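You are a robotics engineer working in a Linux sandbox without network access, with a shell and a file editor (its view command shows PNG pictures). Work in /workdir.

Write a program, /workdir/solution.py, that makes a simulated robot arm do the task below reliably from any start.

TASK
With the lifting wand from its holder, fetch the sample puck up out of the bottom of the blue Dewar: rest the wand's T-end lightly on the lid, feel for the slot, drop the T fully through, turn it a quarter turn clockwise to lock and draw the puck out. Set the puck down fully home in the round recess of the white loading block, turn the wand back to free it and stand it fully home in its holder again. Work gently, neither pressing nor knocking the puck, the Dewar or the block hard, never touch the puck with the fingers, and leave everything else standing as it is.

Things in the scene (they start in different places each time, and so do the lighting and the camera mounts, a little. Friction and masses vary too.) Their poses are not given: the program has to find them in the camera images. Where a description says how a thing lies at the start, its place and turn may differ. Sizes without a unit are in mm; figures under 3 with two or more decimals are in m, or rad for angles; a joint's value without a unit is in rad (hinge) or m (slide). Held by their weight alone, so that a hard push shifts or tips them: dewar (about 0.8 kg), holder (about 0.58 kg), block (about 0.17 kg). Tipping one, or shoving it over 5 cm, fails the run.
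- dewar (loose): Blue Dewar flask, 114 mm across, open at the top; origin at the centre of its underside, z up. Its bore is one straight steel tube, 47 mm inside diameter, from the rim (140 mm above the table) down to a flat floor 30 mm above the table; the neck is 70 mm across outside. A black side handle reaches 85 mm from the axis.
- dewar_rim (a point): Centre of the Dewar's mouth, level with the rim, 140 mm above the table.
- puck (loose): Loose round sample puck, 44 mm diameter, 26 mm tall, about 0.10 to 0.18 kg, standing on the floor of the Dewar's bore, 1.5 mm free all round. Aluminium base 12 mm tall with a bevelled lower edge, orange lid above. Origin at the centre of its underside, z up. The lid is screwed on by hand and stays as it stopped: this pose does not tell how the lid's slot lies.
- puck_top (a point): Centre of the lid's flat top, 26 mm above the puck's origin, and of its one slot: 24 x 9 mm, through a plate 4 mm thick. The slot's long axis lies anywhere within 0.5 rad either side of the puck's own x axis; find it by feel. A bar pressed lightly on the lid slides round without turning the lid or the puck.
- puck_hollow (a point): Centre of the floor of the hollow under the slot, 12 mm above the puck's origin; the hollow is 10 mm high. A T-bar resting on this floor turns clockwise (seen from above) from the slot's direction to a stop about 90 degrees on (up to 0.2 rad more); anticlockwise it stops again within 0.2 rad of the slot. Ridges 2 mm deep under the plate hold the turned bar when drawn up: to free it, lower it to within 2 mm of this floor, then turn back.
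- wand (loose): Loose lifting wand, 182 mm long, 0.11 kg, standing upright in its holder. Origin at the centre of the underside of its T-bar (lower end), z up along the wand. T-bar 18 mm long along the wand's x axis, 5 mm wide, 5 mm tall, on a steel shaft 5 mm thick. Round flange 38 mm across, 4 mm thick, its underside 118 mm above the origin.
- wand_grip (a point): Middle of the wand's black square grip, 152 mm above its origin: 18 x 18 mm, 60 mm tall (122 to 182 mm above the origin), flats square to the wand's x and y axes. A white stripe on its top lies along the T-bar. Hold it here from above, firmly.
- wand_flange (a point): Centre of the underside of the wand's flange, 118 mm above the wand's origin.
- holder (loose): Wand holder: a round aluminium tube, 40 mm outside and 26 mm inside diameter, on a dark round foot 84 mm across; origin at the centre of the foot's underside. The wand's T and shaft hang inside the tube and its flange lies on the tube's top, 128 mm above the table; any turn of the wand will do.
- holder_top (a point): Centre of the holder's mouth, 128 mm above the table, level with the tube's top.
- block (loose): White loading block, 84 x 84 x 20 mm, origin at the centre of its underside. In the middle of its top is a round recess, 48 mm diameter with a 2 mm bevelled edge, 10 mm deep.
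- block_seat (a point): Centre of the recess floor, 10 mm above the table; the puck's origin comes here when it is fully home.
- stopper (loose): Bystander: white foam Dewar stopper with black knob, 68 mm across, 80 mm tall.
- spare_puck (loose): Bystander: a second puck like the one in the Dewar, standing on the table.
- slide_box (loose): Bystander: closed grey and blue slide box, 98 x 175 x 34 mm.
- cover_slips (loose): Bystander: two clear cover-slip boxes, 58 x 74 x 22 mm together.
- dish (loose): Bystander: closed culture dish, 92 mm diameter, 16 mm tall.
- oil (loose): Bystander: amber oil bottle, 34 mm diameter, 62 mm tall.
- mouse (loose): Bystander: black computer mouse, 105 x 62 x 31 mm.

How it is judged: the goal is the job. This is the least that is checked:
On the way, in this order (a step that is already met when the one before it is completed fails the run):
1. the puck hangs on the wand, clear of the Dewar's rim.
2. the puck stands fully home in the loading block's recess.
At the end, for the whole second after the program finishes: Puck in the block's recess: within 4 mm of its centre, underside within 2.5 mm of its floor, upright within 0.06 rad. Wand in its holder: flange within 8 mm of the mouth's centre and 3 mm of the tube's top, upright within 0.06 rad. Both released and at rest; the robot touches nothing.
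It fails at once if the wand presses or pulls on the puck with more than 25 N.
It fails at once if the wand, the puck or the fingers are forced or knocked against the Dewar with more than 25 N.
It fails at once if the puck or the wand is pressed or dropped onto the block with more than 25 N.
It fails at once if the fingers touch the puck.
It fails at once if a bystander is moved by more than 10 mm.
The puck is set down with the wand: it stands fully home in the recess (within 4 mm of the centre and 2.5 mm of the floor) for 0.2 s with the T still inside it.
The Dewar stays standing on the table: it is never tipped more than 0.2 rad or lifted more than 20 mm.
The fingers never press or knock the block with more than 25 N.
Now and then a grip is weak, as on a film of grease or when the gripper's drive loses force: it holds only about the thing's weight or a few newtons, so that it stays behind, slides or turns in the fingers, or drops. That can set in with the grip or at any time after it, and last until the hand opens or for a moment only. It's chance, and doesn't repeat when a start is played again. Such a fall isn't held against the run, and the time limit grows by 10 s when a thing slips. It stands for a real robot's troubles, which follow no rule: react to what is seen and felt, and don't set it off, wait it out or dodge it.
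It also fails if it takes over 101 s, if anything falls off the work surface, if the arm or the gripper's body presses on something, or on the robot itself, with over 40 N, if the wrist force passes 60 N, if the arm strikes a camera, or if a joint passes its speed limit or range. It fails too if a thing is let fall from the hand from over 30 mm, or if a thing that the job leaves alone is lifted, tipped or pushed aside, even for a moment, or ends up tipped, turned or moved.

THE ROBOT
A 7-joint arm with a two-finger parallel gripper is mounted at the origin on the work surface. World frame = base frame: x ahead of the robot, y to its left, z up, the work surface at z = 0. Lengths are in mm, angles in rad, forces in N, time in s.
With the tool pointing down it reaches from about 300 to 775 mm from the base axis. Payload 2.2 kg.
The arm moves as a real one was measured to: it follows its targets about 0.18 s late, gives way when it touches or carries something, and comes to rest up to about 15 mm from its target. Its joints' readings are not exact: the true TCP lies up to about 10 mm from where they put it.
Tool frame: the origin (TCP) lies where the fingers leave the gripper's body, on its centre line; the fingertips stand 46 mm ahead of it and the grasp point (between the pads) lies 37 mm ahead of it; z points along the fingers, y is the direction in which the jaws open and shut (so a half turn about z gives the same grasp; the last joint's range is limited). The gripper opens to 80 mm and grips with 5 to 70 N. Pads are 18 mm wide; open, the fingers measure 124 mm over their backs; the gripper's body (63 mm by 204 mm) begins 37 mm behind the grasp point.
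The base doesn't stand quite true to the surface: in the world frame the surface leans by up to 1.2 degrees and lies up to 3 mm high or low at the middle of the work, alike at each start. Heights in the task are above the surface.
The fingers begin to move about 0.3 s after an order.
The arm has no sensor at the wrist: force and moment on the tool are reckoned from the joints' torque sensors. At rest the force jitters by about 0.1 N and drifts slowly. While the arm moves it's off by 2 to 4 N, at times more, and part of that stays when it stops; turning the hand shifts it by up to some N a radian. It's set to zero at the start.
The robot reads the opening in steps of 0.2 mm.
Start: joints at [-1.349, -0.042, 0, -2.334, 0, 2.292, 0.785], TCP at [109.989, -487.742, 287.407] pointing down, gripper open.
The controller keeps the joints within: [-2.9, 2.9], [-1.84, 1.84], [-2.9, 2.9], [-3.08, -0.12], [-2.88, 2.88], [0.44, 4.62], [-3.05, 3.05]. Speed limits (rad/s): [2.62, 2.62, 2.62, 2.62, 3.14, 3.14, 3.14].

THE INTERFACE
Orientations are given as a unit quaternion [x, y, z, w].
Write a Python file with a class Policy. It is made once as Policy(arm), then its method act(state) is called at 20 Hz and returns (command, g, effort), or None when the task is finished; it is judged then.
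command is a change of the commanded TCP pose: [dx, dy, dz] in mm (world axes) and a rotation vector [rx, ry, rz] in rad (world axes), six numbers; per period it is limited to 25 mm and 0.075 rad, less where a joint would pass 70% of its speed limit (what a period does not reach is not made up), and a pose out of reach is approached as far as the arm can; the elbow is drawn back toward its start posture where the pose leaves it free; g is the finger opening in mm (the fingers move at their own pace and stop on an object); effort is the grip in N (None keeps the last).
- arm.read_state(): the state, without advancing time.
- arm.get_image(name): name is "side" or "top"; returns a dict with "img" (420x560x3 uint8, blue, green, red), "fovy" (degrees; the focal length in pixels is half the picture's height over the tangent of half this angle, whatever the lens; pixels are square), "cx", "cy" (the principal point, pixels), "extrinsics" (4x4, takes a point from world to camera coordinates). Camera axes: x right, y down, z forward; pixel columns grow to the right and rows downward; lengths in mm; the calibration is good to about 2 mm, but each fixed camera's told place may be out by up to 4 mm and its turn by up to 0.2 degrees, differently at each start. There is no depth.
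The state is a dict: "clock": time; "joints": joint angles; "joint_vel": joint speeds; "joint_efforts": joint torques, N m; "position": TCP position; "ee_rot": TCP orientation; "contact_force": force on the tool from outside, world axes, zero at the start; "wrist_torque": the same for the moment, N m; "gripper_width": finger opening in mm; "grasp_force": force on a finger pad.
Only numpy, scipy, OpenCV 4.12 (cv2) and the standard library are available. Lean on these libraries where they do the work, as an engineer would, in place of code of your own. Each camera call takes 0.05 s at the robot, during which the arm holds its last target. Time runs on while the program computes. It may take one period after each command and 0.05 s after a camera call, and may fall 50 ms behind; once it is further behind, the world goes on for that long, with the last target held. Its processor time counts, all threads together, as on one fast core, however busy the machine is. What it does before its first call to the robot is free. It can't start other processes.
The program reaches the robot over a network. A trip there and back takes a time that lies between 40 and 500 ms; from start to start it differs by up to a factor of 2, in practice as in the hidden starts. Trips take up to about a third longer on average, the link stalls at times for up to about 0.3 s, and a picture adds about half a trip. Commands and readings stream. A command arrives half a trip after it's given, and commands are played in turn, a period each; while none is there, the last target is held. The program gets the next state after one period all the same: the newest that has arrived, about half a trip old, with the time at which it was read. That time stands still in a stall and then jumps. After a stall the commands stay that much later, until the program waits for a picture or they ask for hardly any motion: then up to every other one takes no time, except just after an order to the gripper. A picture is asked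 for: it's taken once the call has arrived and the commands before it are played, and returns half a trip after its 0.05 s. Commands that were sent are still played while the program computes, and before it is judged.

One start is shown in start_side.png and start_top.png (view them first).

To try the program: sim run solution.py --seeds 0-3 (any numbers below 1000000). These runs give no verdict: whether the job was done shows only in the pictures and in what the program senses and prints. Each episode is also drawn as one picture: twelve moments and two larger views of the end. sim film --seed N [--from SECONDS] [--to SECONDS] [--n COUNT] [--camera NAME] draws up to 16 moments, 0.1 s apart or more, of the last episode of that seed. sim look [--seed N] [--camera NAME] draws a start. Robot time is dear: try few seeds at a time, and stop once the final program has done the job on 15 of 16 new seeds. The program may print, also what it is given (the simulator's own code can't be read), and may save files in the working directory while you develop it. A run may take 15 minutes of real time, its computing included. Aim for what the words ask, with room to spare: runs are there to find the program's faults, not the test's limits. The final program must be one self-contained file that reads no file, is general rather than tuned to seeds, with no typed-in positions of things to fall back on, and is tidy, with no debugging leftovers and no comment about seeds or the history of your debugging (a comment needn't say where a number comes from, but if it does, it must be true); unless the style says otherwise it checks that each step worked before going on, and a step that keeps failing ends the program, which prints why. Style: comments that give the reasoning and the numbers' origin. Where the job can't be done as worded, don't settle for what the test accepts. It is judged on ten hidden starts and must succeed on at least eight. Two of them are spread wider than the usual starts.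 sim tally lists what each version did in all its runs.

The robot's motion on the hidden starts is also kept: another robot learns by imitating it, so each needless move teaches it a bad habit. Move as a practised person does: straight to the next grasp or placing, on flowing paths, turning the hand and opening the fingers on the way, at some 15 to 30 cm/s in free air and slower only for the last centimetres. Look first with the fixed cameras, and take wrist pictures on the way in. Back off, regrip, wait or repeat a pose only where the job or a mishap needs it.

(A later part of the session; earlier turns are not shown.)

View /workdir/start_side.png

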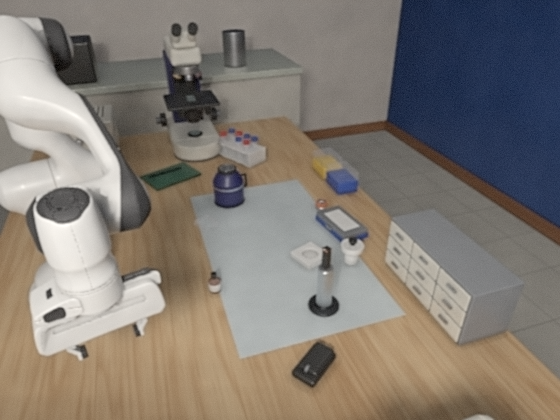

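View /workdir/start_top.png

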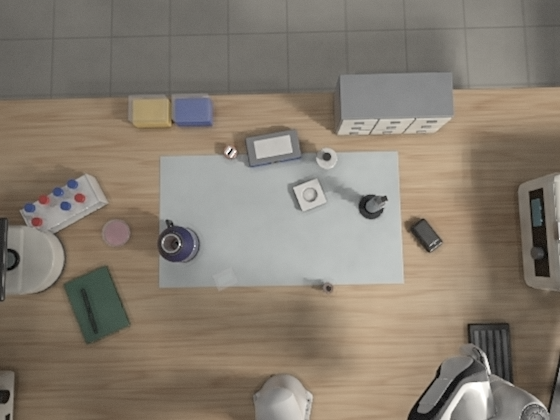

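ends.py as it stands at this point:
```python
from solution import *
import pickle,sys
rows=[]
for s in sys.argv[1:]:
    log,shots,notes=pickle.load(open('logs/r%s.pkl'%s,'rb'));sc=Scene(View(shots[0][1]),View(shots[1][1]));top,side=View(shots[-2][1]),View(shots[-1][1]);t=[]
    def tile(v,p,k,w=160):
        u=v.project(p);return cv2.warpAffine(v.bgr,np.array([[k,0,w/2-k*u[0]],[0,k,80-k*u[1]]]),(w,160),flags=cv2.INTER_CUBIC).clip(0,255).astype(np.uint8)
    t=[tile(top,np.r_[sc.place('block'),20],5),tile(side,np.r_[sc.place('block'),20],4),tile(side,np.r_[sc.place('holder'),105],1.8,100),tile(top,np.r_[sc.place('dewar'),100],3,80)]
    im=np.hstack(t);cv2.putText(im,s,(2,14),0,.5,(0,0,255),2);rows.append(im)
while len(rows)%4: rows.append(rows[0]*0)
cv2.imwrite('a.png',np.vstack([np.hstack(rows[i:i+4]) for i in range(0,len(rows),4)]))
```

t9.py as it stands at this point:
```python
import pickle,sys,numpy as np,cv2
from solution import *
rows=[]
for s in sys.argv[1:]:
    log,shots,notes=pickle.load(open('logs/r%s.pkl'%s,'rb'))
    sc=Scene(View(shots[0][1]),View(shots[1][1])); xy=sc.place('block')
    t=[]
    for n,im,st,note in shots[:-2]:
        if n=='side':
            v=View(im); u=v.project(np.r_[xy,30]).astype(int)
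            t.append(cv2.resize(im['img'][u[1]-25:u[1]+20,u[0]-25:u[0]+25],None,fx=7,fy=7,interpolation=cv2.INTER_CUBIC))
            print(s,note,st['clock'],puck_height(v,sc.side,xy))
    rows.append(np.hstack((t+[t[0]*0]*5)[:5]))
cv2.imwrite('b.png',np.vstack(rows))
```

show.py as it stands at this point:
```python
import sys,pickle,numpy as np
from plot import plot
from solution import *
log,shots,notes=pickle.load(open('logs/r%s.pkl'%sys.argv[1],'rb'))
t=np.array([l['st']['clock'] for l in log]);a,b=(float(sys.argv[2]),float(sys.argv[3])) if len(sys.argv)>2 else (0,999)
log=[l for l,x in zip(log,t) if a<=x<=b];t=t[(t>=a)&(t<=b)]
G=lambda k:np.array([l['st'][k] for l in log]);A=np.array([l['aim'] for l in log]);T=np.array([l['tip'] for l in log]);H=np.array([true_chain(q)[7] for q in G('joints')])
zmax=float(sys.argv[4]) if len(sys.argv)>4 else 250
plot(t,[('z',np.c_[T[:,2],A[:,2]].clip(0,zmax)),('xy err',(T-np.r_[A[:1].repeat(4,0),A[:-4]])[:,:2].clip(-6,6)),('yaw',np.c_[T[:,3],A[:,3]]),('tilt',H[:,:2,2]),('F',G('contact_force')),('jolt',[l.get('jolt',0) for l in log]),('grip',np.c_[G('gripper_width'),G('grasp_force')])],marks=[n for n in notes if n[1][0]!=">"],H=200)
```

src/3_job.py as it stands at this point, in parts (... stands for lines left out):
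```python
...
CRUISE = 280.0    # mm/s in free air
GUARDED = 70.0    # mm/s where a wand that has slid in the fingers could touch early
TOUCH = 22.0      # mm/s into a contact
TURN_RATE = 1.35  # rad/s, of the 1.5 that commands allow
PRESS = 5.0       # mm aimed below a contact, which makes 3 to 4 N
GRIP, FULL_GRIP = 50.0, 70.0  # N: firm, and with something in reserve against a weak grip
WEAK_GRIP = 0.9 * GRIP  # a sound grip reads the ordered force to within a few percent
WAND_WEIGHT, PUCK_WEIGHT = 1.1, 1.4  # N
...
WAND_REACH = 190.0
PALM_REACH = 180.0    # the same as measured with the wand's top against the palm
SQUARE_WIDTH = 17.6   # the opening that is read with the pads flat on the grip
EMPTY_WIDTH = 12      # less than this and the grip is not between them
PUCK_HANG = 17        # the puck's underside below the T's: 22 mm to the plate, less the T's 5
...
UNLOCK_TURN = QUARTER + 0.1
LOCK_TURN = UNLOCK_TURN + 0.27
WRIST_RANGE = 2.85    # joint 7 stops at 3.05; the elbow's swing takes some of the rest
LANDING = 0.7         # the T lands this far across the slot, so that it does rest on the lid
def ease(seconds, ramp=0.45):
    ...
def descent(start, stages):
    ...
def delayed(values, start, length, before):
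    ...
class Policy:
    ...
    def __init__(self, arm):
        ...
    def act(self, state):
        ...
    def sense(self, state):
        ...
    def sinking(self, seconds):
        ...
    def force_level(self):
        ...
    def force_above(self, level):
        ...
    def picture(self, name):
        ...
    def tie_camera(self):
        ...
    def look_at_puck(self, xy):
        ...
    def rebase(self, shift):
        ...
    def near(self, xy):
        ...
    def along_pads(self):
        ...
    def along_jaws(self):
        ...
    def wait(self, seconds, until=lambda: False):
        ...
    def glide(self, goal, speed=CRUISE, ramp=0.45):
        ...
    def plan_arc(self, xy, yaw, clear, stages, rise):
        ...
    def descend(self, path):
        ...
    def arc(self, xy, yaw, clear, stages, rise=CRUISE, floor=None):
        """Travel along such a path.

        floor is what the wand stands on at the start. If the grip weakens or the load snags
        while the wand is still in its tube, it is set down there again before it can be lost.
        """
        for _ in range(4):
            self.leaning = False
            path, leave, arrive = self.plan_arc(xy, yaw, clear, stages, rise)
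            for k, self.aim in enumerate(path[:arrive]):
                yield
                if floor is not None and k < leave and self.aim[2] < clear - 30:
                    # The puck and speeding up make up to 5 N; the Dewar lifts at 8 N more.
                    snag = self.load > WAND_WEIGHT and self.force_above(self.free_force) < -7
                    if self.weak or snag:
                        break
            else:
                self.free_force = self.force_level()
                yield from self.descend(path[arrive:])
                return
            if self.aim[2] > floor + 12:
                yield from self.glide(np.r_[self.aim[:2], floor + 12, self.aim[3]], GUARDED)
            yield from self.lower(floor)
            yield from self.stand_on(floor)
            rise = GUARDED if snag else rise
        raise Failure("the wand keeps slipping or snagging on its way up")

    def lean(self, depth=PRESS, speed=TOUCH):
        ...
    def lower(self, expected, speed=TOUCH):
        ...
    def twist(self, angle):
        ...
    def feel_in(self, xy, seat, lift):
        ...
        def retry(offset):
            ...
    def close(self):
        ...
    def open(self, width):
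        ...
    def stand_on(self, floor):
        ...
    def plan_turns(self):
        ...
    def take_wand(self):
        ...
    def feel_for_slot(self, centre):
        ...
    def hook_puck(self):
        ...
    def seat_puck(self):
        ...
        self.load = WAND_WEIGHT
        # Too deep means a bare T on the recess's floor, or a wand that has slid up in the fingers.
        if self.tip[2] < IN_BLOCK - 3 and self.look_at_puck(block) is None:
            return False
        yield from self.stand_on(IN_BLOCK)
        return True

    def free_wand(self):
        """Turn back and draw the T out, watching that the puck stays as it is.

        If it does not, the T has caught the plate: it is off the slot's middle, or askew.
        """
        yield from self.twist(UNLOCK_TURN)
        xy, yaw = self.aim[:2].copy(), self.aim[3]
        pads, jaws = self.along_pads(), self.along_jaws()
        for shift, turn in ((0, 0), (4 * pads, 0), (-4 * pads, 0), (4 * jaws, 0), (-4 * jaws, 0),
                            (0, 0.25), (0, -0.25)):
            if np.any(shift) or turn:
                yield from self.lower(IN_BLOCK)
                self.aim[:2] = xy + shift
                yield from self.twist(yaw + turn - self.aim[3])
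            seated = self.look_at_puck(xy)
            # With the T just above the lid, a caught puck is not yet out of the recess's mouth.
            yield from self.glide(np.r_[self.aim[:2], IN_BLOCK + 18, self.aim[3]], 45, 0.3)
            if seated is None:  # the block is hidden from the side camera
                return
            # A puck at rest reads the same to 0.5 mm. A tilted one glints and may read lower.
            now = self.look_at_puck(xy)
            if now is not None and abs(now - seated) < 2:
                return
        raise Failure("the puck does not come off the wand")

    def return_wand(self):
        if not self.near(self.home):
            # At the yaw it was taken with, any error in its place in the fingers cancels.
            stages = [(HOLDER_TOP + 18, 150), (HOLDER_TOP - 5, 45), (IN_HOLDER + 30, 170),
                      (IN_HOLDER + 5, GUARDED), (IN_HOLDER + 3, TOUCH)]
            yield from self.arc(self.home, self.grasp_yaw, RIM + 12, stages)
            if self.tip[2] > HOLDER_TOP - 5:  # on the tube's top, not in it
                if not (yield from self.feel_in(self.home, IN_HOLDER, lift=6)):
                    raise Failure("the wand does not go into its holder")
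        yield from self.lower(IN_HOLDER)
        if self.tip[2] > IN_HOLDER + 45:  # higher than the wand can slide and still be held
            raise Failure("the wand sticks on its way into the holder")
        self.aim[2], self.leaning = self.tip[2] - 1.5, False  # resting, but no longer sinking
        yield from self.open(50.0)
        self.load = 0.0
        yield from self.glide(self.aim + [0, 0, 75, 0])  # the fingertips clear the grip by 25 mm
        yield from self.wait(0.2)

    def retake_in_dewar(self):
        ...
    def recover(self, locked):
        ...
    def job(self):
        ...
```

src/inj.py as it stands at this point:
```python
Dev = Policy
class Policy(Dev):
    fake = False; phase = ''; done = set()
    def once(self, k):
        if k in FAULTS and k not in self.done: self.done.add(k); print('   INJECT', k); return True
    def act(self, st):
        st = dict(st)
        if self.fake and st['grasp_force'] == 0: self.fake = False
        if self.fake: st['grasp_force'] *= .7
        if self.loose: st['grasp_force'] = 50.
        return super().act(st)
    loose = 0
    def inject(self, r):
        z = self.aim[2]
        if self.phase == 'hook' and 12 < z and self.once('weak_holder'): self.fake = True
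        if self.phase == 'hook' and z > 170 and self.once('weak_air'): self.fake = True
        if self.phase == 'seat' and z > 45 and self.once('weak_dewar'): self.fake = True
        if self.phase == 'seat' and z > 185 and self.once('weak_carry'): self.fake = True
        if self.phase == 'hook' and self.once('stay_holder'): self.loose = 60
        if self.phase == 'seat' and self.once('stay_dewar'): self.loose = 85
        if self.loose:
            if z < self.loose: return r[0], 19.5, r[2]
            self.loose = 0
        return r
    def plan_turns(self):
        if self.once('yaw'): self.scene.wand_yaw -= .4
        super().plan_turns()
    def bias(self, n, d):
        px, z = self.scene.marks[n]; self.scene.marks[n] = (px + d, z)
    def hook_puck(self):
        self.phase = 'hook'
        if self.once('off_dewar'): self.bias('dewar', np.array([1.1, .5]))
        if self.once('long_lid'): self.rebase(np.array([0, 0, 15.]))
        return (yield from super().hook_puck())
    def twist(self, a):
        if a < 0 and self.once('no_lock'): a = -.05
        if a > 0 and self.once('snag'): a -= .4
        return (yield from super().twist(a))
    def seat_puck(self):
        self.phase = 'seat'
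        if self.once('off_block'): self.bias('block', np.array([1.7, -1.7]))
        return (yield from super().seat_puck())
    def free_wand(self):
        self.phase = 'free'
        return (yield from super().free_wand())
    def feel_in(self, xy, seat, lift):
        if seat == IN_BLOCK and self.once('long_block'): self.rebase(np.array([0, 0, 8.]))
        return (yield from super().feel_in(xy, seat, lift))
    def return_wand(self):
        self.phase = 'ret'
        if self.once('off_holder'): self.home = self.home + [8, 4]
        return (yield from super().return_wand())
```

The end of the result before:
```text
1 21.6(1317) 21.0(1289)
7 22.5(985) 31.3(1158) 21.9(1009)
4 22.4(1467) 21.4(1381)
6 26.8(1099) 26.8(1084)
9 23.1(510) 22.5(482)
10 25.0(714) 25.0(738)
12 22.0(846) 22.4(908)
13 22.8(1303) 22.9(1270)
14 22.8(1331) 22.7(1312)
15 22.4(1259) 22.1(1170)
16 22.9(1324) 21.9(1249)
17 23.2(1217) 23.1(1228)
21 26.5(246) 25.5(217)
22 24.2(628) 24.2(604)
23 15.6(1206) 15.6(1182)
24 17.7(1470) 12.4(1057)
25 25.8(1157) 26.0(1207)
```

```bash
cd /workdir; python3 - <<'P'
def rep(a,b):
    global s
    assert s.count(a)==1,a
    s=s.replace(a,b)
p='src/3_job.py'; s=open(p).read()
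rep("""            if seated is None:  # the block is hidden from the side camera
                return
            # A puck at rest reads the same to 0.5 mm. A tilted one glints and may read lower.
            now = self.look_at_puck(xy)
            if now is not None and abs(now - seated) < 2:
                return
""","""            # A puck at rest reads the same to 1 mm. A tilted one glints and may even read lower.
            now = None if seated is None else self.look_at_puck(xy)
            if now is None or abs(now - seated) < 2:
                return
""")
open(p,'w').write(s)
p='src/inj.py'; s=open(p).read()
rep("        if a > 0 and self.once('snag'): a -= .4\n","""        if a > 0 and self.once('snag'): a -= .4
        if a > 0 and self.once('end_snag'): self.aim[:2] += 5 * hand_down(self.aim[3] + a)[:2, self.axis]
""")
rep("    loose = 0\n","    loose = 0; axis = 0\n")
rep("        super().plan_turns()\n","        super().plan_turns(); self.axis = int(abs(np.sin(self.slot_yaw - self.scene.slot_yaw)) > .7)\n")
open(p,'w').write(s)
P
source inj.sh; inj 24 "stay_dewar long_block"; inj 26 "end_snag weak_holder"; python3 ends.py 24 26
```

```text
seed 24: ran (75.62 s, 0.49 s of it while the program computed)
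  peaks (forces smoothed over 0.04 s; joint_speed as a share of its limit): {'wrist_N': 12.5, 'joint_speed': 0.45}
      6.7 close True         err [1.  0.5] z 10.3 w 17.6 gf 50 q7 0.40
     11.1 lower              err [0.7 0.6] z 55.7 w 17.6 gf 50 q7 -0.90
     13.1 lower              err [ 0.8 -1. ] z 42.0 w 17.6 gf 50 q7 -0.14
     13.1 feel_for_slot      err [ 0.8 -1. ] z 42.0 w 17.6 gf 50 q7 -0.14
     14.8 twist              err [ 0.8 -0. ] z 42.0 w 17.6 gf 50 q7 1.70
       INJECT stay_dewar
     15.4 WEAK               err [1.1 0.5] z 57.4 w 19.2 gf 0 q7 1.77
     16.6 open               err [-1.4  0.9] z 86.3 w 22.9 gf 0 q7 1.78
          lean [-0.58778525  0.80901699]
     22.9 close True         err [-0.3 -0.8] z 42.5 w 19.5 gf 47 q7 0.25
     23.1 lower              err [-0.2 -0.9] z 42.5 w 19.5 gf 47 q7 0.25
     23.1 retake_in_dewar    err [-0.2 -0.9] z 42.0 w 19.5 gf 47 q7 0.25
     23.1 recover            err [-0.2 -0.9] z 42.0 w 19.5 gf 47 q7 0.25
       INJECT long_block
     28.6 lower              err [2.  0.1] z 29.8 w 19.5 gf 47 q7 -0.17
     32.2 lower              err [ 1.8 -1.1] z 29.8 w 19.5 gf 47 q7 -0.15
     35.8 lower              err [1.4 0. ] z 29.7 w 19.5 gf 47 q7 -0.15
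     39.3 lower              err [ 0.9 -0.8] z 29.8 w 19.5 gf 47 q7 -0.15
     43.3 lower              err [ 0.6 -0.6] z 29.7 w 19.5 gf 47 q7 -0.14
     46.1 lower              err [0.1 0.1] z 38.5 w 19.5 gf 47 q7 -0.13
     50.5 lower              err [ 1.4 -0.4] z 29.7 w 19.5 gf 47 q7 -0.14
     50.5 feel_in True       err [ 1.4 -0.4] z 29.7 w 19.5 gf 47 q7 -0.14
     51.3 open               err [-0.6  0.7] z 29.2 w 22.0 gf 0 q7 -0.14
     52.3 lower              err [-1.7  1.2] z 20.0 w 22.7 gf 0 q7 -0.14
     53.1 close True         err [ 0.6 -0.1] z 19.9 w 18.5 gf 48 q7 -0.14
     54.9 twist              err [-0.7 -2.5] z 22.1 w 18.5 gf 48 q7 -1.68
          puck height 12.672198060552244
          puck height 13.865852441914656
     56.4 free_wand          err [-3.5  1.2] z 34.6 w 18.5 gf 48 q7 -1.76
     61.3 lower              err [2.  2.3] z 139.6 w 18.5 gf 48 q7 0.36
     63.3 lower              err [1.1 0.1] z 139.6 w 18.5 gf 48 q7 0.34
     65.4 lower              err [1.2 1. ] z 139.7 w 18.5 gf 48 q7 0.33
     67.4 lower              err [0.7 0.6] z 139.7 w 18.5 gf 48 q7 0.32
     69.5 lower              err [1.6 0.9] z 139.7 w 18.5 gf 48 q7 0.33
     71.5 lower              err [0.6 0.7] z 139.7 w 18.5 gf 48 q7 0.33
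     73.7 lower              err [1.  0.6] z 139.7 w 18.5 gf 48 q7 0.32
     73.7 feel_in False      err [1.  0.6] z 139.7 w 18.5 gf 48 q7 0.32
    Stopped at 73.7 s: the wand does not go into its holder.
    scene [582. -71.] [461. 325.] [ 532. -294.] -0.49 -0.73 [ 0. -0.] [ 3.  -1.8 -0.1] [ -0.   -0.  180.4] jolt -8.0 31.9

seed 26: ran (41.8 s, 0.35 s of it while the program computed)
  peaks (forces smoothed over 0.04 s; joint_speed as a share of its limit): {'wrist_N': 7.38, 'joint_speed': 0.44}
      5.3 close True         err [-0.9 -0. ] z 10.6 w 17.6 gf 50 q7 -1.11
       INJECT weak_holder
      5.5 WEAK               err [ 0.1 -0.1] z 10.0 w 17.6 gf 35 q7 -1.11
      6.1 lower              err [ 0.  -0.2] z 9.9 w 17.6 gf 49 q7 -1.12
      6.6 open               err [-0.1 -0.1] z 9.1 w 22.0 gf 0 q7 -1.12
      7.4 lower              err [ 0.5 -0.4] z -0.2 w 22.7 gf 0 q7 -1.13
      8.0 close True         err [ 1.  -0.5] z -0.2 w 17.6 gf 50 q7 -1.13
     12.3 lower              err [0.5 0.1] z 55.8 w 17.6 gf 50 q7 -1.83
     14.2 lower              err [-0.2  0.3] z 42.1 w 17.6 gf 50 q7 -1.08
     14.2 feel_for_slot      err [-0.2  0.3] z 42.1 w 17.6 gf 50 q7 -1.08
     15.9 twist              err [ 0.3 -0.8] z 42.1 w 17.6 gf 50 q7 0.74
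     20.5 lower              err [1.3 0.4] z 22.0 w 17.6 gf 50 q7 0.55
     20.5 feel_in True       err [1.3 0.4] z 22.0 w 17.6 gf 50 q7 0.55
       INJECT end_snag
     22.1 twist              err [0.5 0.6] z 22.0 w 17.6 gf 50 q7 -0.97
          puck height 23.381404514010416
          puck height 24.037812169649545
     23.2 free_wand          err [-1.3  0.3] z 35.4 w 17.6 gf 50 q7 -1.02
     26.7 lower              err [ 1.3 -0.2] z 139.6 w 17.6 gf 50 q7 -1.16
     28.8 lower              err [1.2 0.3] z 139.6 w 17.6 gf 50 q7 -1.16
     31.0 lower              err [ 0.1 -0. ] z 139.6 w 17.6 gf 50 q7 -1.16
     33.2 lower              err [ 0.3 -0.1] z 139.6 w 17.6 gf 50 q7 -1.16
     35.4 lower              err [ 0.7 -0.2] z 139.6 w 17.6 gf 50 q7 -1.16
     37.6 lower              err [-0.3  0.7] z 139.6 w 17.6 gf 50 q7 -1.14
     39.9 lower              err [-1.4 -0.3] z 139.6 w 17.6 gf 50 q7 -1.17
     39.9 feel_in False      err [-1.4 -0.3] z 139.6 w 17.6 gf 50 q7 -1.17
    Stopped at 39.9 s: the wand does not go into its holder.
    scene [658. 148.] [ 513. -231.] [671. -39.] -0.06 0.63 [0. 0.] [ 0.2 -2.   0.2] [  0.1  -0.  180.4] jolt -8.5 12.0
```

```bash
cd /workdir; python3 t9.py 24 26 7 25 21; python3 - <<'P'
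import pickle,numpy as np
for s in (24,26):
    log,shots,notes=pickle.load(open('logs/r%s.pkl'%s,'rb'))
    for l in log:
        if l['jolt']>9: print(s,l['st']['clock'],l['jolt'],l['tip'][2],l['aim'][2],l['st']['gripper_width'])
P
python3 show.py 26 20 27
```

View /workdir/b.png

View /workdir/p.png

```text
24  0.4417 None
24 open 18.5333 None
24 twist 55.3583 11.734475718630657
24 twist 56.3667 11.582922735120311
26  0.2917 None
26 twist 22.275 24.776096052637854
26 twist 23.1917 25.36449355438227
7  0.4 None
7 >free_wand 31.6917 23.833140541637498
7 twist 33.925 32.25626219431425
7 twist 36.7167 23.252649236712376
25  0.325 None
25 feel_in True 21.7083 None
25 >free_wand 34.4333 25.467134730899524
25 twist 36.9917 25.635513187348227
21  0.375 None
21 >free_wand 19.4583 23.950454681061576
21 twist 21.975 22.711863314416682
24 15.9833 31.86046252284126 78.30830253858593 87.69810489887183 3.206
24 16.0917 9.355132839253452 78.5262860066288 87.69810489887183 0.458
24 60.3667 9.802627470300386 139.58119464020695 134.23819766923745 18.549
26 30.2833 11.95616179143245 139.65564369225413 132.85665378685206 17.633
```

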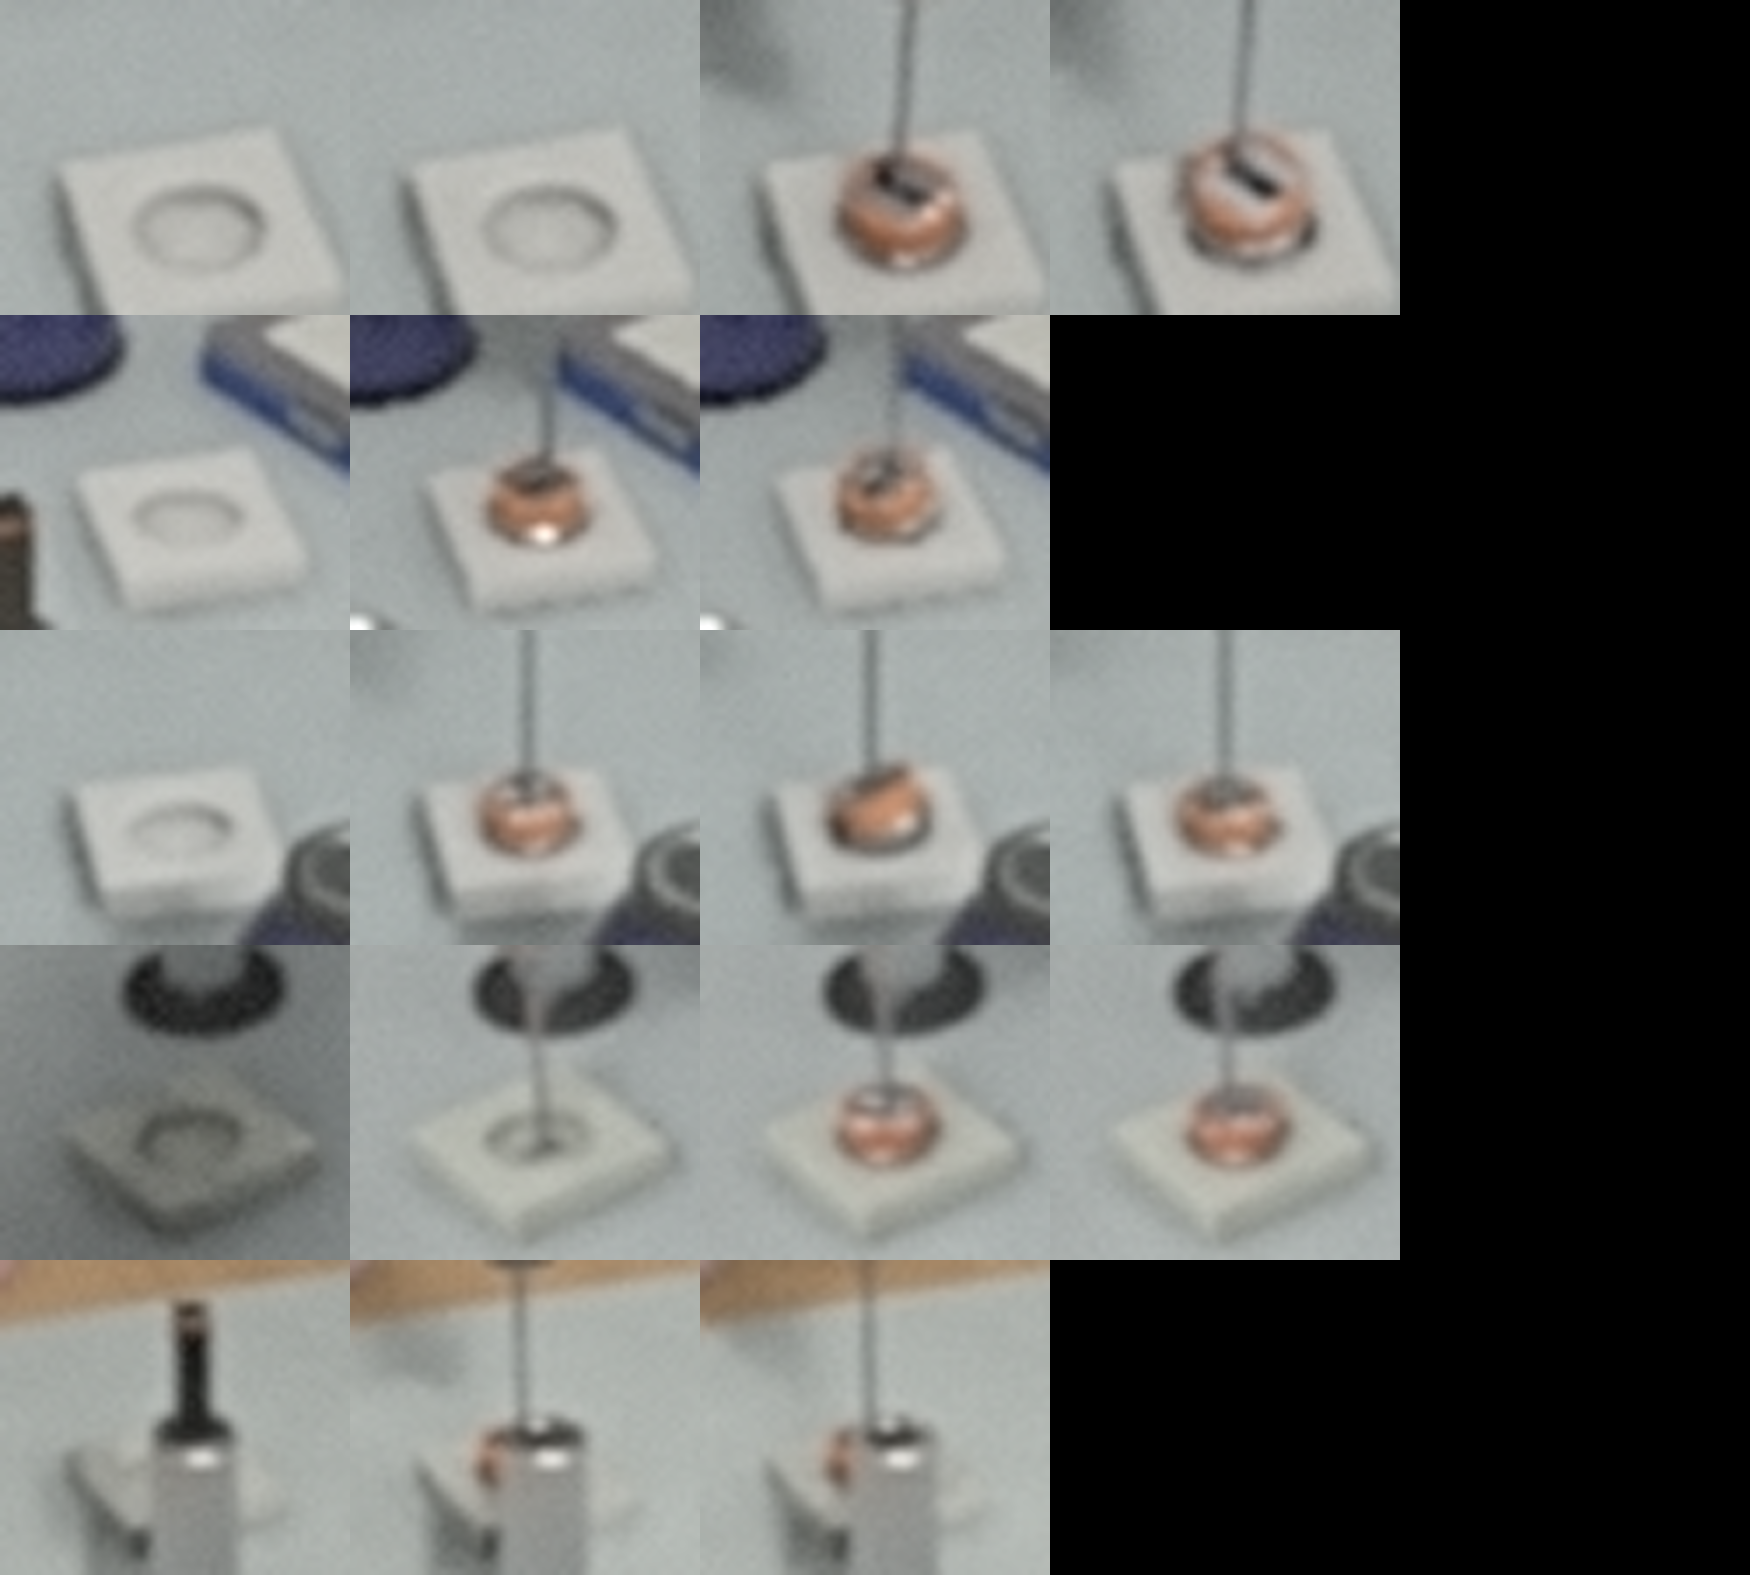

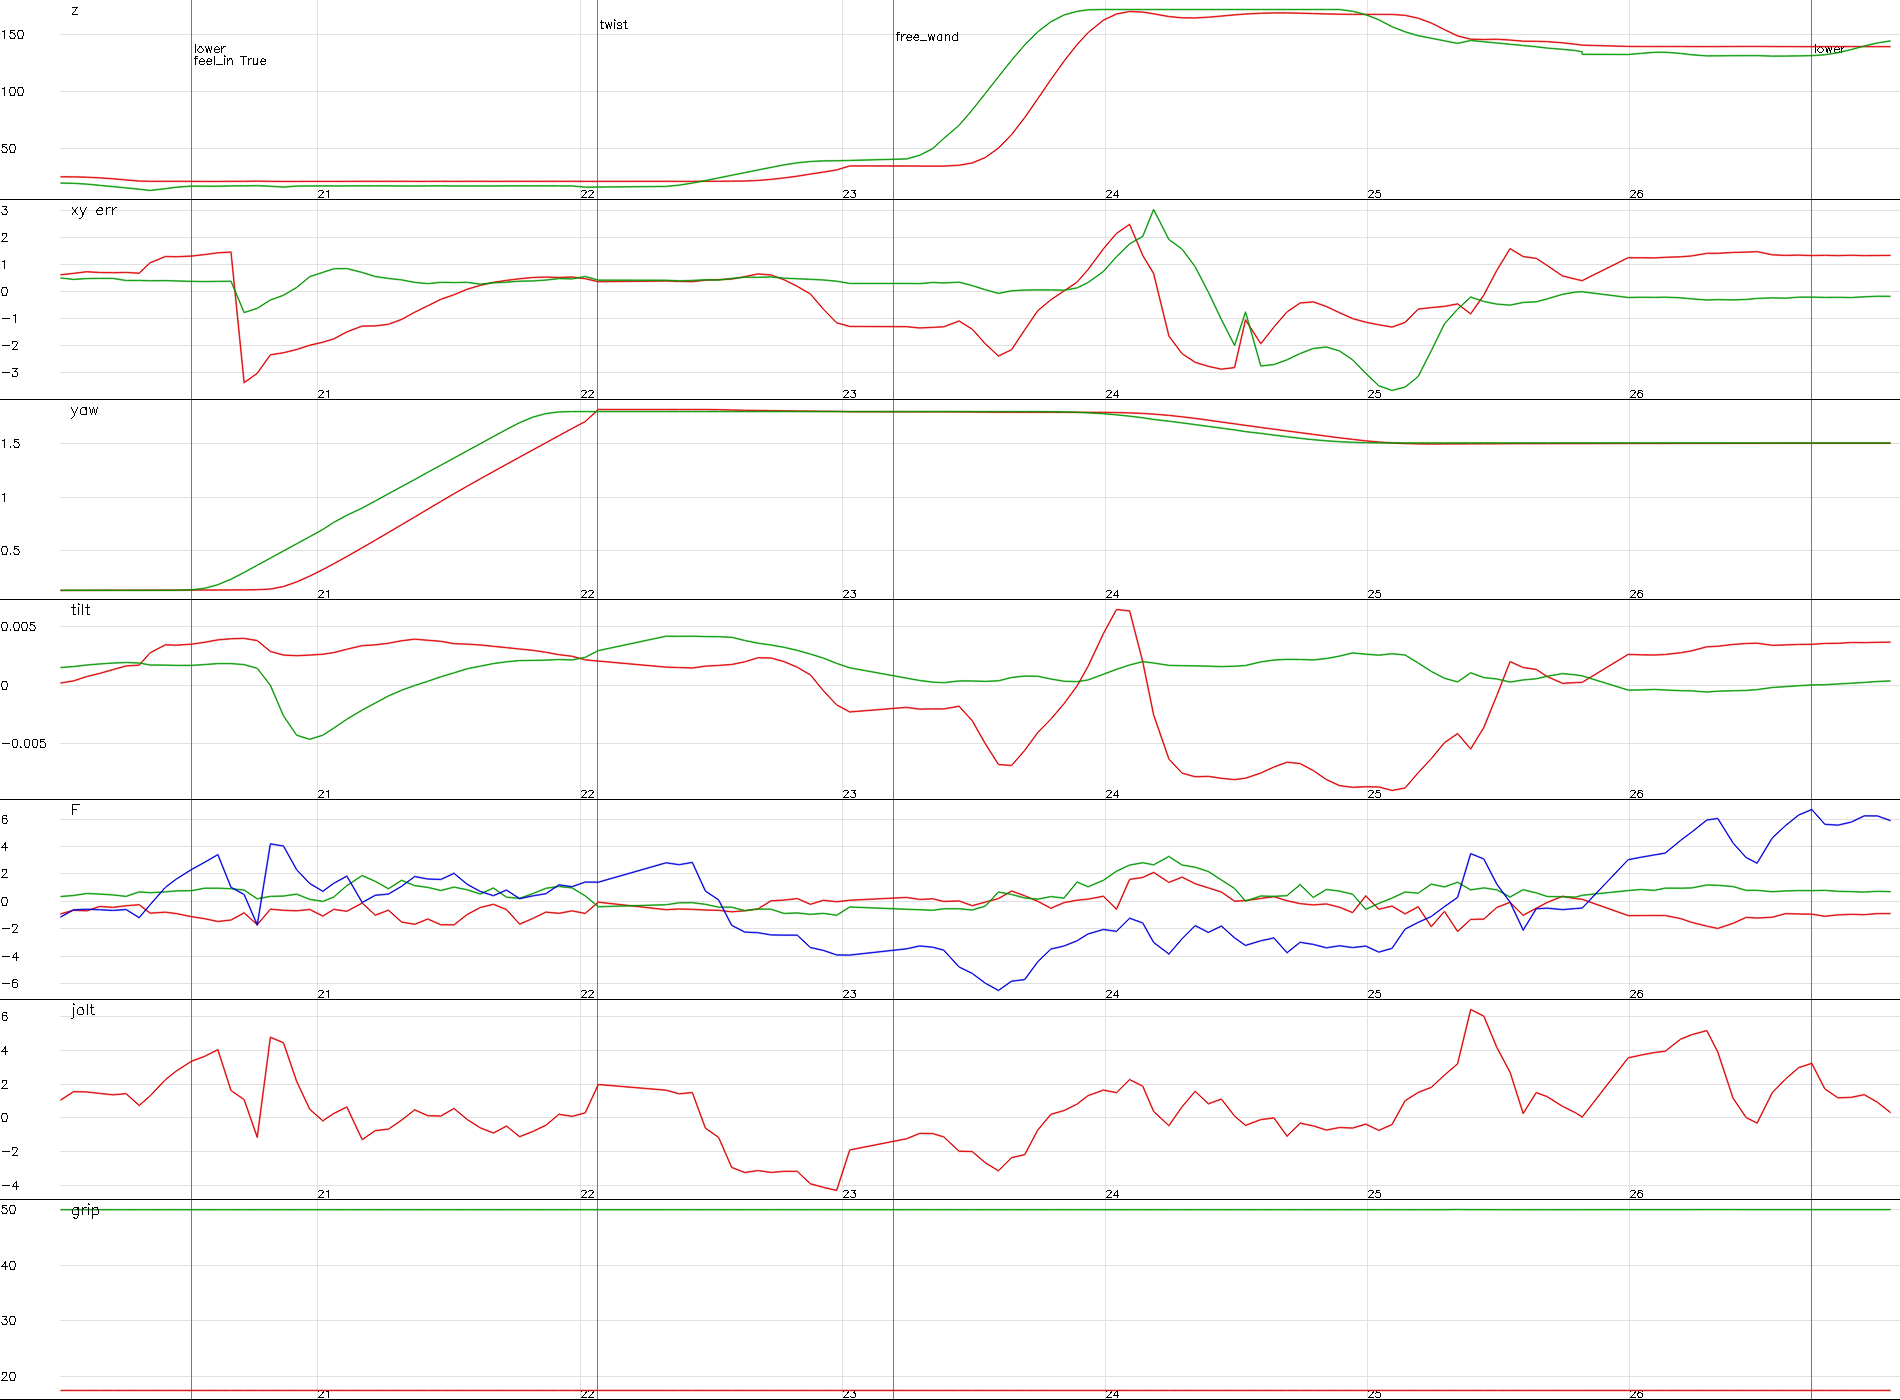

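```bash
cd /workdir; python3 - <<'P'
def rep(a,b):
    global s
    assert s.count(a)==1,a
    s=s.replace(a,b)
p='src/3_job.py'; s=open(p).read()
a=s.index("    def free_wand"); b=s.index("    def return_wand")
s=s[:a]+'''    def free_wand(self):
        """Turn back and draw the T out, watching that the puck stays down.

        If it comes along, the T has caught the plate: it is off the slot's middle, or askew.
        """
        yield from self.twist(UNLOCK_TURN)
        seated = self.look_at_puck(self.aim[:2])
        pads, jaws = self.along_pads(), self.along_jaws()
        # Each remedy starts from the one before: 4 mm each way, then 0.25 rad each way.
        remedies = [(4 * pads, 0), (-8 * pads, 0), (4 * pads + 4 * jaws, 0), (-8 * jaws, 0),
                    (4 * jaws, 0.25), (0 * jaws, -0.5)]
        while True:
            # Slowly through the slot, and on until a caught puck, which at first only tilts,
            # would hang 15 to 25 mm high. One at rest reads the same to 1 mm.
            yield from self.glide(np.r_[self.aim[:2], IN_BLOCK + 35, self.aim[3]], 60, 0.5)
            now = None if seated is None else self.look_at_puck(self.aim[:2])
            if now is None or now < seated + 5:
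                return
            if not (remedies and (yield from self.feel_in(self.aim[:2], IN_BLOCK, lift=18))):
                raise Failure("the puck does not come off the wand")
            shift, turn = remedies.pop(0)
            self.aim = self.aim + [*shift, 0, 0]
            yield from self.twist(turn)

'''+s[b:]
rep("""            if self.aim[2] > floor + 12:
""","""            if self.aim[2] > floor + 35:  # the wand may be out already: shut fingers would ram it
                yield from self.wait(0.5)
            if self.aim[2] > floor + 12:
""")
open(p,'w').write(s)
P
source inj.sh; inj 24 "stay_dewar"; inj 26 "end_snag"; inj 27 "end_snag weak_dewar"; python3 ends.py 24 26 27
```

View /workdir/a.png

```text
seed 24: ran (62.78 s, 0.45 s of it while the program computed)
  peaks (forces smoothed over 0.04 s; joint_speed as a share of its limit): {'wrist_N': 6.04, 'joint_speed': 0.45}
      6.7 close True         err [1.  0.5] z 10.3 w 17.6 gf 50 q7 0.40
     11.1 lower              err [0.7 0.6] z 55.8 w 17.6 gf 50 q7 -0.90
     13.0 lower              err [ 1.  -0.6] z 41.9 w 17.6 gf 50 q7 -0.21
     13.0 feel_for_slot      err [ 1.  -0.6] z 41.9 w 17.6 gf 50 q7 -0.21
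     14.8 twist              err [ 0.3 -0.1] z 41.9 w 17.6 gf 50 q7 1.64
       INJECT stay_dewar
     15.3 WEAK               err [1.3 0.7] z 57.5 w 19.2 gf 0 q7 1.71
     16.5 open               err [-0.5  0.7] z 90.5 w 22.9 gf 0 q7 1.71
          lean [-0.10452846  0.9945219 ]
     22.8 close True         err [-1.  -0.9] z 42.6 w 17.6 gf 50 q7 0.19
     23.0 lower              err [-0.9 -0.9] z 42.6 w 17.6 gf 50 q7 0.18
     23.0 retake_in_dewar    err [-0.9 -0.9] z 42.0 w 17.6 gf 50 q7 0.18
     23.0 recover            err [-0.9 -0.9] z 42.0 w 17.6 gf 50 q7 0.18
     27.9 lower              err [ 1.1 -0.5] z 22.0 w 17.6 gf 50 q7 -0.24
     27.9 feel_in True       err [ 1.1 -0.5] z 22.0 w 17.6 gf 50 q7 -0.24
     29.6 twist              err [1.9 0.9] z 21.9 w 17.6 gf 50 q7 -1.76
          puck height 13.2788628426729
          puck height 35.922669176532345
     33.4 lower              err [ 1.1 -0.7] z 21.9 w 17.6 gf 50 q7 -1.86
     33.4 feel_in True       err [ 1.1 -0.7] z 21.9 w 17.6 gf 50 q7 -1.86
     33.8 twist              err [ 2.7 -1.3] z 21.8 w 17.6 gf 50 q7 -1.86
          puck height 38.306016652889
     37.0 lower              err [ 1.2 -0.8] z 21.9 w 17.6 gf 50 q7 -1.87
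     37.0 feel_in True       err [ 1.2 -0.8] z 21.9 w 17.6 gf 50 q7 -1.87
     37.4 twist              err [-1.6  2.1] z 21.9 w 17.6 gf 50 q7 -1.87
          puck height 18.95394167086397
     40.7 lower              err [ 1.2 -0.5] z 21.9 w 17.6 gf 50 q7 -1.88
     40.7 feel_in True       err [ 1.2 -0.5] z 21.9 w 17.6 gf 50 q7 -1.88
     41.1 twist              err [ 1.6 -2.2] z 21.8 w 17.6 gf 50 q7 -1.88
          puck height 36.01721750839645
     44.9 lower              err [ 2.7 -2.3] z 27.2 w 17.6 gf 50 q7 -1.87
     47.4 lower              err [-0.4 -0.1] z 21.9 w 17.6 gf 50 q7 -1.87
     47.4 feel_in True       err [-0.4 -0.1] z 21.9 w 17.6 gf 50 q7 -1.87
     47.8 twist              err [4.6 2. ] z 21.8 w 17.6 gf 50 q7 -1.87
          puck height 42.68858848192313
     52.0 lower              err [ 3.2 -1.5] z 28.0 w 17.6 gf 50 q7 -1.88
     54.7 lower              err [-0.4  0. ] z 21.9 w 17.6 gf 50 q7 -1.88
     54.7 feel_in True       err [-0.4  0. ] z 21.9 w 17.6 gf 50 q7 -1.88
     55.4 twist              err [0.1 0.8] z 21.9 w 17.6 gf 50 q7 -2.06
          puck height 39.99883526404859
     58.8 lower              err [ 0.5 -1.1] z 21.9 w 17.6 gf 50 q7 -2.12
     58.8 feel_in True       err [ 0.5 -1.1] z 21.9 w 17.6 gf 50 q7 -2.12
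     59.5 twist              err [-1.6 -2.3] z 21.9 w 17.6 gf 50 q7 -1.67
          puck height 35.37846947655852
    Stopped at 60.6 s: the puck does not come off the wand.
    scene [582. -71.] [461. 325.] [ 532. -294.] -0.49 -0.73 [ 0. -0.] [ 3.  -1.8 -0.2] [ -8.   -0.  190.7] jolt -8.5 8.4

seed 26: ran (48.99 s, 0.33 s of it while the program computed)
  peaks (forces smoothed over 0.04 s; joint_speed as a share of its limit): {'wrist_N': 6.8, 'joint_speed': 0.44}
      5.3 close True         err [-0.9 -0. ] z 10.6 w 17.6 gf 50 q7 -1.11
      9.5 lower              err [0.9 0.2] z 55.8 w 17.6 gf 50 q7 -1.83
     11.5 lower              err [-0.2  0.5] z 42.0 w 17.6 gf 50 q7 -1.07
     11.5 feel_for_slot      err [-0.2  0.5] z 42.0 w 17.6 gf 50 q7 -1.07
     13.2 twist              err [ 0.4 -0.8] z 42.0 w 17.6 gf 50 q7 0.74
     17.7 lower              err [1.4 0.5] z 22.0 w 17.6 gf 50 q7 0.55
     17.7 feel_in True       err [1.4 0.5] z 22.0 w 17.6 gf 50 q7 0.55
       INJECT end_snag
     19.2 twist              err [0.3 0.6] z 22.0 w 17.6 gf 50 q7 -0.96
          puck height 23.639868891917455
          puck height 33.880991171831774
     22.5 lower              err [ 1.6 -0.2] z 22.0 w 17.6 gf 50 q7 -1.05
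     22.5 feel_in True       err [ 1.6 -0.2] z 22.0 w 17.6 gf 50 q7 -1.05
     22.9 twist              err [ 2.5 -1.7] z 22.0 w 17.6 gf 50 q7 -1.05
          puck height 37.94790384278265
     26.2 lower              err [ 1.5 -0.8] z 31.1 w 17.6 gf 50 q7 -1.06
     29.7 lower              err [-0.5 -0.2] z 30.9 w 17.6 gf 50 q7 -1.06
     32.3 lower              err [0.3 1.4] z 35.6 w 17.6 gf 50 q7 -1.08
     35.3 lower              err [ 0.8 -0.4] z 35.7 w 17.6 gf 50 q7 -1.07
     38.2 lower              err [1.3 0.4] z 35.7 w 17.6 gf 50 q7 -1.07
     41.1 lower              err [ 0.7 -0. ] z 35.8 w 17.6 gf 50 q7 -1.06
     44.2 lower              err [0.4 1.2] z 35.7 w 17.6 gf 50 q7 -1.09
     47.1 lower              err [ 0.9 -0. ] z 35.8 w 17.6 gf 50 q7 -1.07
     47.1 feel_in False      err [ 0.9 -0. ] z 35.8 w 17.6 gf 50 q7 -1.07
    Stopped at 47.1 s: the puck does not come off the wand.
    scene [658. 148.] [ 513. -231.] [671. -39.] -0.06 0.63 [0. 0.] [ 0.2 -2.2  0.2] [  0.1  -0.  190.6] jolt -8.3 8.3

seed 27: ran (53.6 s, 0.41 s of it while the program computed)
  peaks (forces smoothed over 0.04 s; joint_speed as a share of its limit): {'wrist_N': 6.73, 'joint_speed': 0.45}
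      7.0 close True         err [0.6 0.4] z 10.3 w 17.6 gf 50 q7 -0.37
     11.4 lower              err [0.2 0.2] z 55.7 w 17.6 gf 50 q7 -1.20
     13.6 lower              err [ 1.1 -0.7] z 41.9 w 17.6 gf 50 q7 -0.46
     13.6 feel_for_slot      err [ 1.1 -0.7] z 41.9 w 17.6 gf 50 q7 -0.46
     15.3 twist              err [-0.8 -0.2] z 41.9 w 17.6 gf 50 q7 1.37
       INJECT weak_dewar
     15.6 WEAK               err [-0.6 -0.1] z 42.2 w 17.6 gf 35 q7 1.42
     16.5 lower              err [0.8 0.1] z 41.8 w 17.6 gf 49 q7 1.43
     17.1 open               err [0.6 0.2] z 41.5 w 22.0 gf 0 q7 1.45
     18.7 lower              err [0.6 0. ] z 32.3 w 22.7 gf 0 q7 1.48
     19.5 close True         err [1.5 0. ] z 32.2 w 17.6 gf 50 q7 1.48
     24.7 lower              err [ 1.7 -0.6] z 22.1 w 17.6 gf 50 q7 1.06
     24.7 feel_in True       err [ 1.7 -0.6] z 22.1 w 17.6 gf 50 q7 1.06
       INJECT end_snag
     26.4 twist              err [0.9 0.1] z 21.8 w 17.6 gf 50 q7 -0.54
          puck height 19.582201114497103
          puck height 43.132297683506806
     30.7 lower              err [ 1.8 -1.4] z 31.0 w 17.6 gf 50 q7 -0.58
     33.4 lower              err [ 2.2 -1.4] z 35.6 w 17.6 gf 50 q7 -0.58
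     36.4 lower              err [ 1.8 -0.4] z 35.4 w 17.6 gf 50 q7 -0.59
     39.5 lower              err [ 2.1 -1.5] z 35.4 w 17.6 gf 50 q7 -0.59
     43.0 lower              err [ 1.1 -1. ] z 21.9 w 17.6 gf 50 q7 -0.59
     43.0 feel_in True       err [ 1.1 -1. ] z 21.9 w 17.6 gf 50 q7 -0.59
     43.4 twist              err [-1.1 -4.2] z 21.8 w 17.6 gf 50 q7 -0.59
          puck height 17.99013313088508
     44.9 free_wand          err [-2.7  1.1] z 54.1 w 17.6 gf 50 q7 -0.58
     50.3 lower              err [-0.1  0.7] z 10.0 w 17.6 gf 50 q7 -0.39
     50.9 open               err [-0.7  0.2] z 10.0 w 26.1 gf 0 q7 -0.40
    scene [697. -46.] [618. 341.] [ 465. -246.] 0.16 -0.37 [-0.  0.] [-0.7  1.8  0.3] [ -0.2   0.  180.5] jolt -8.2 12.9
```

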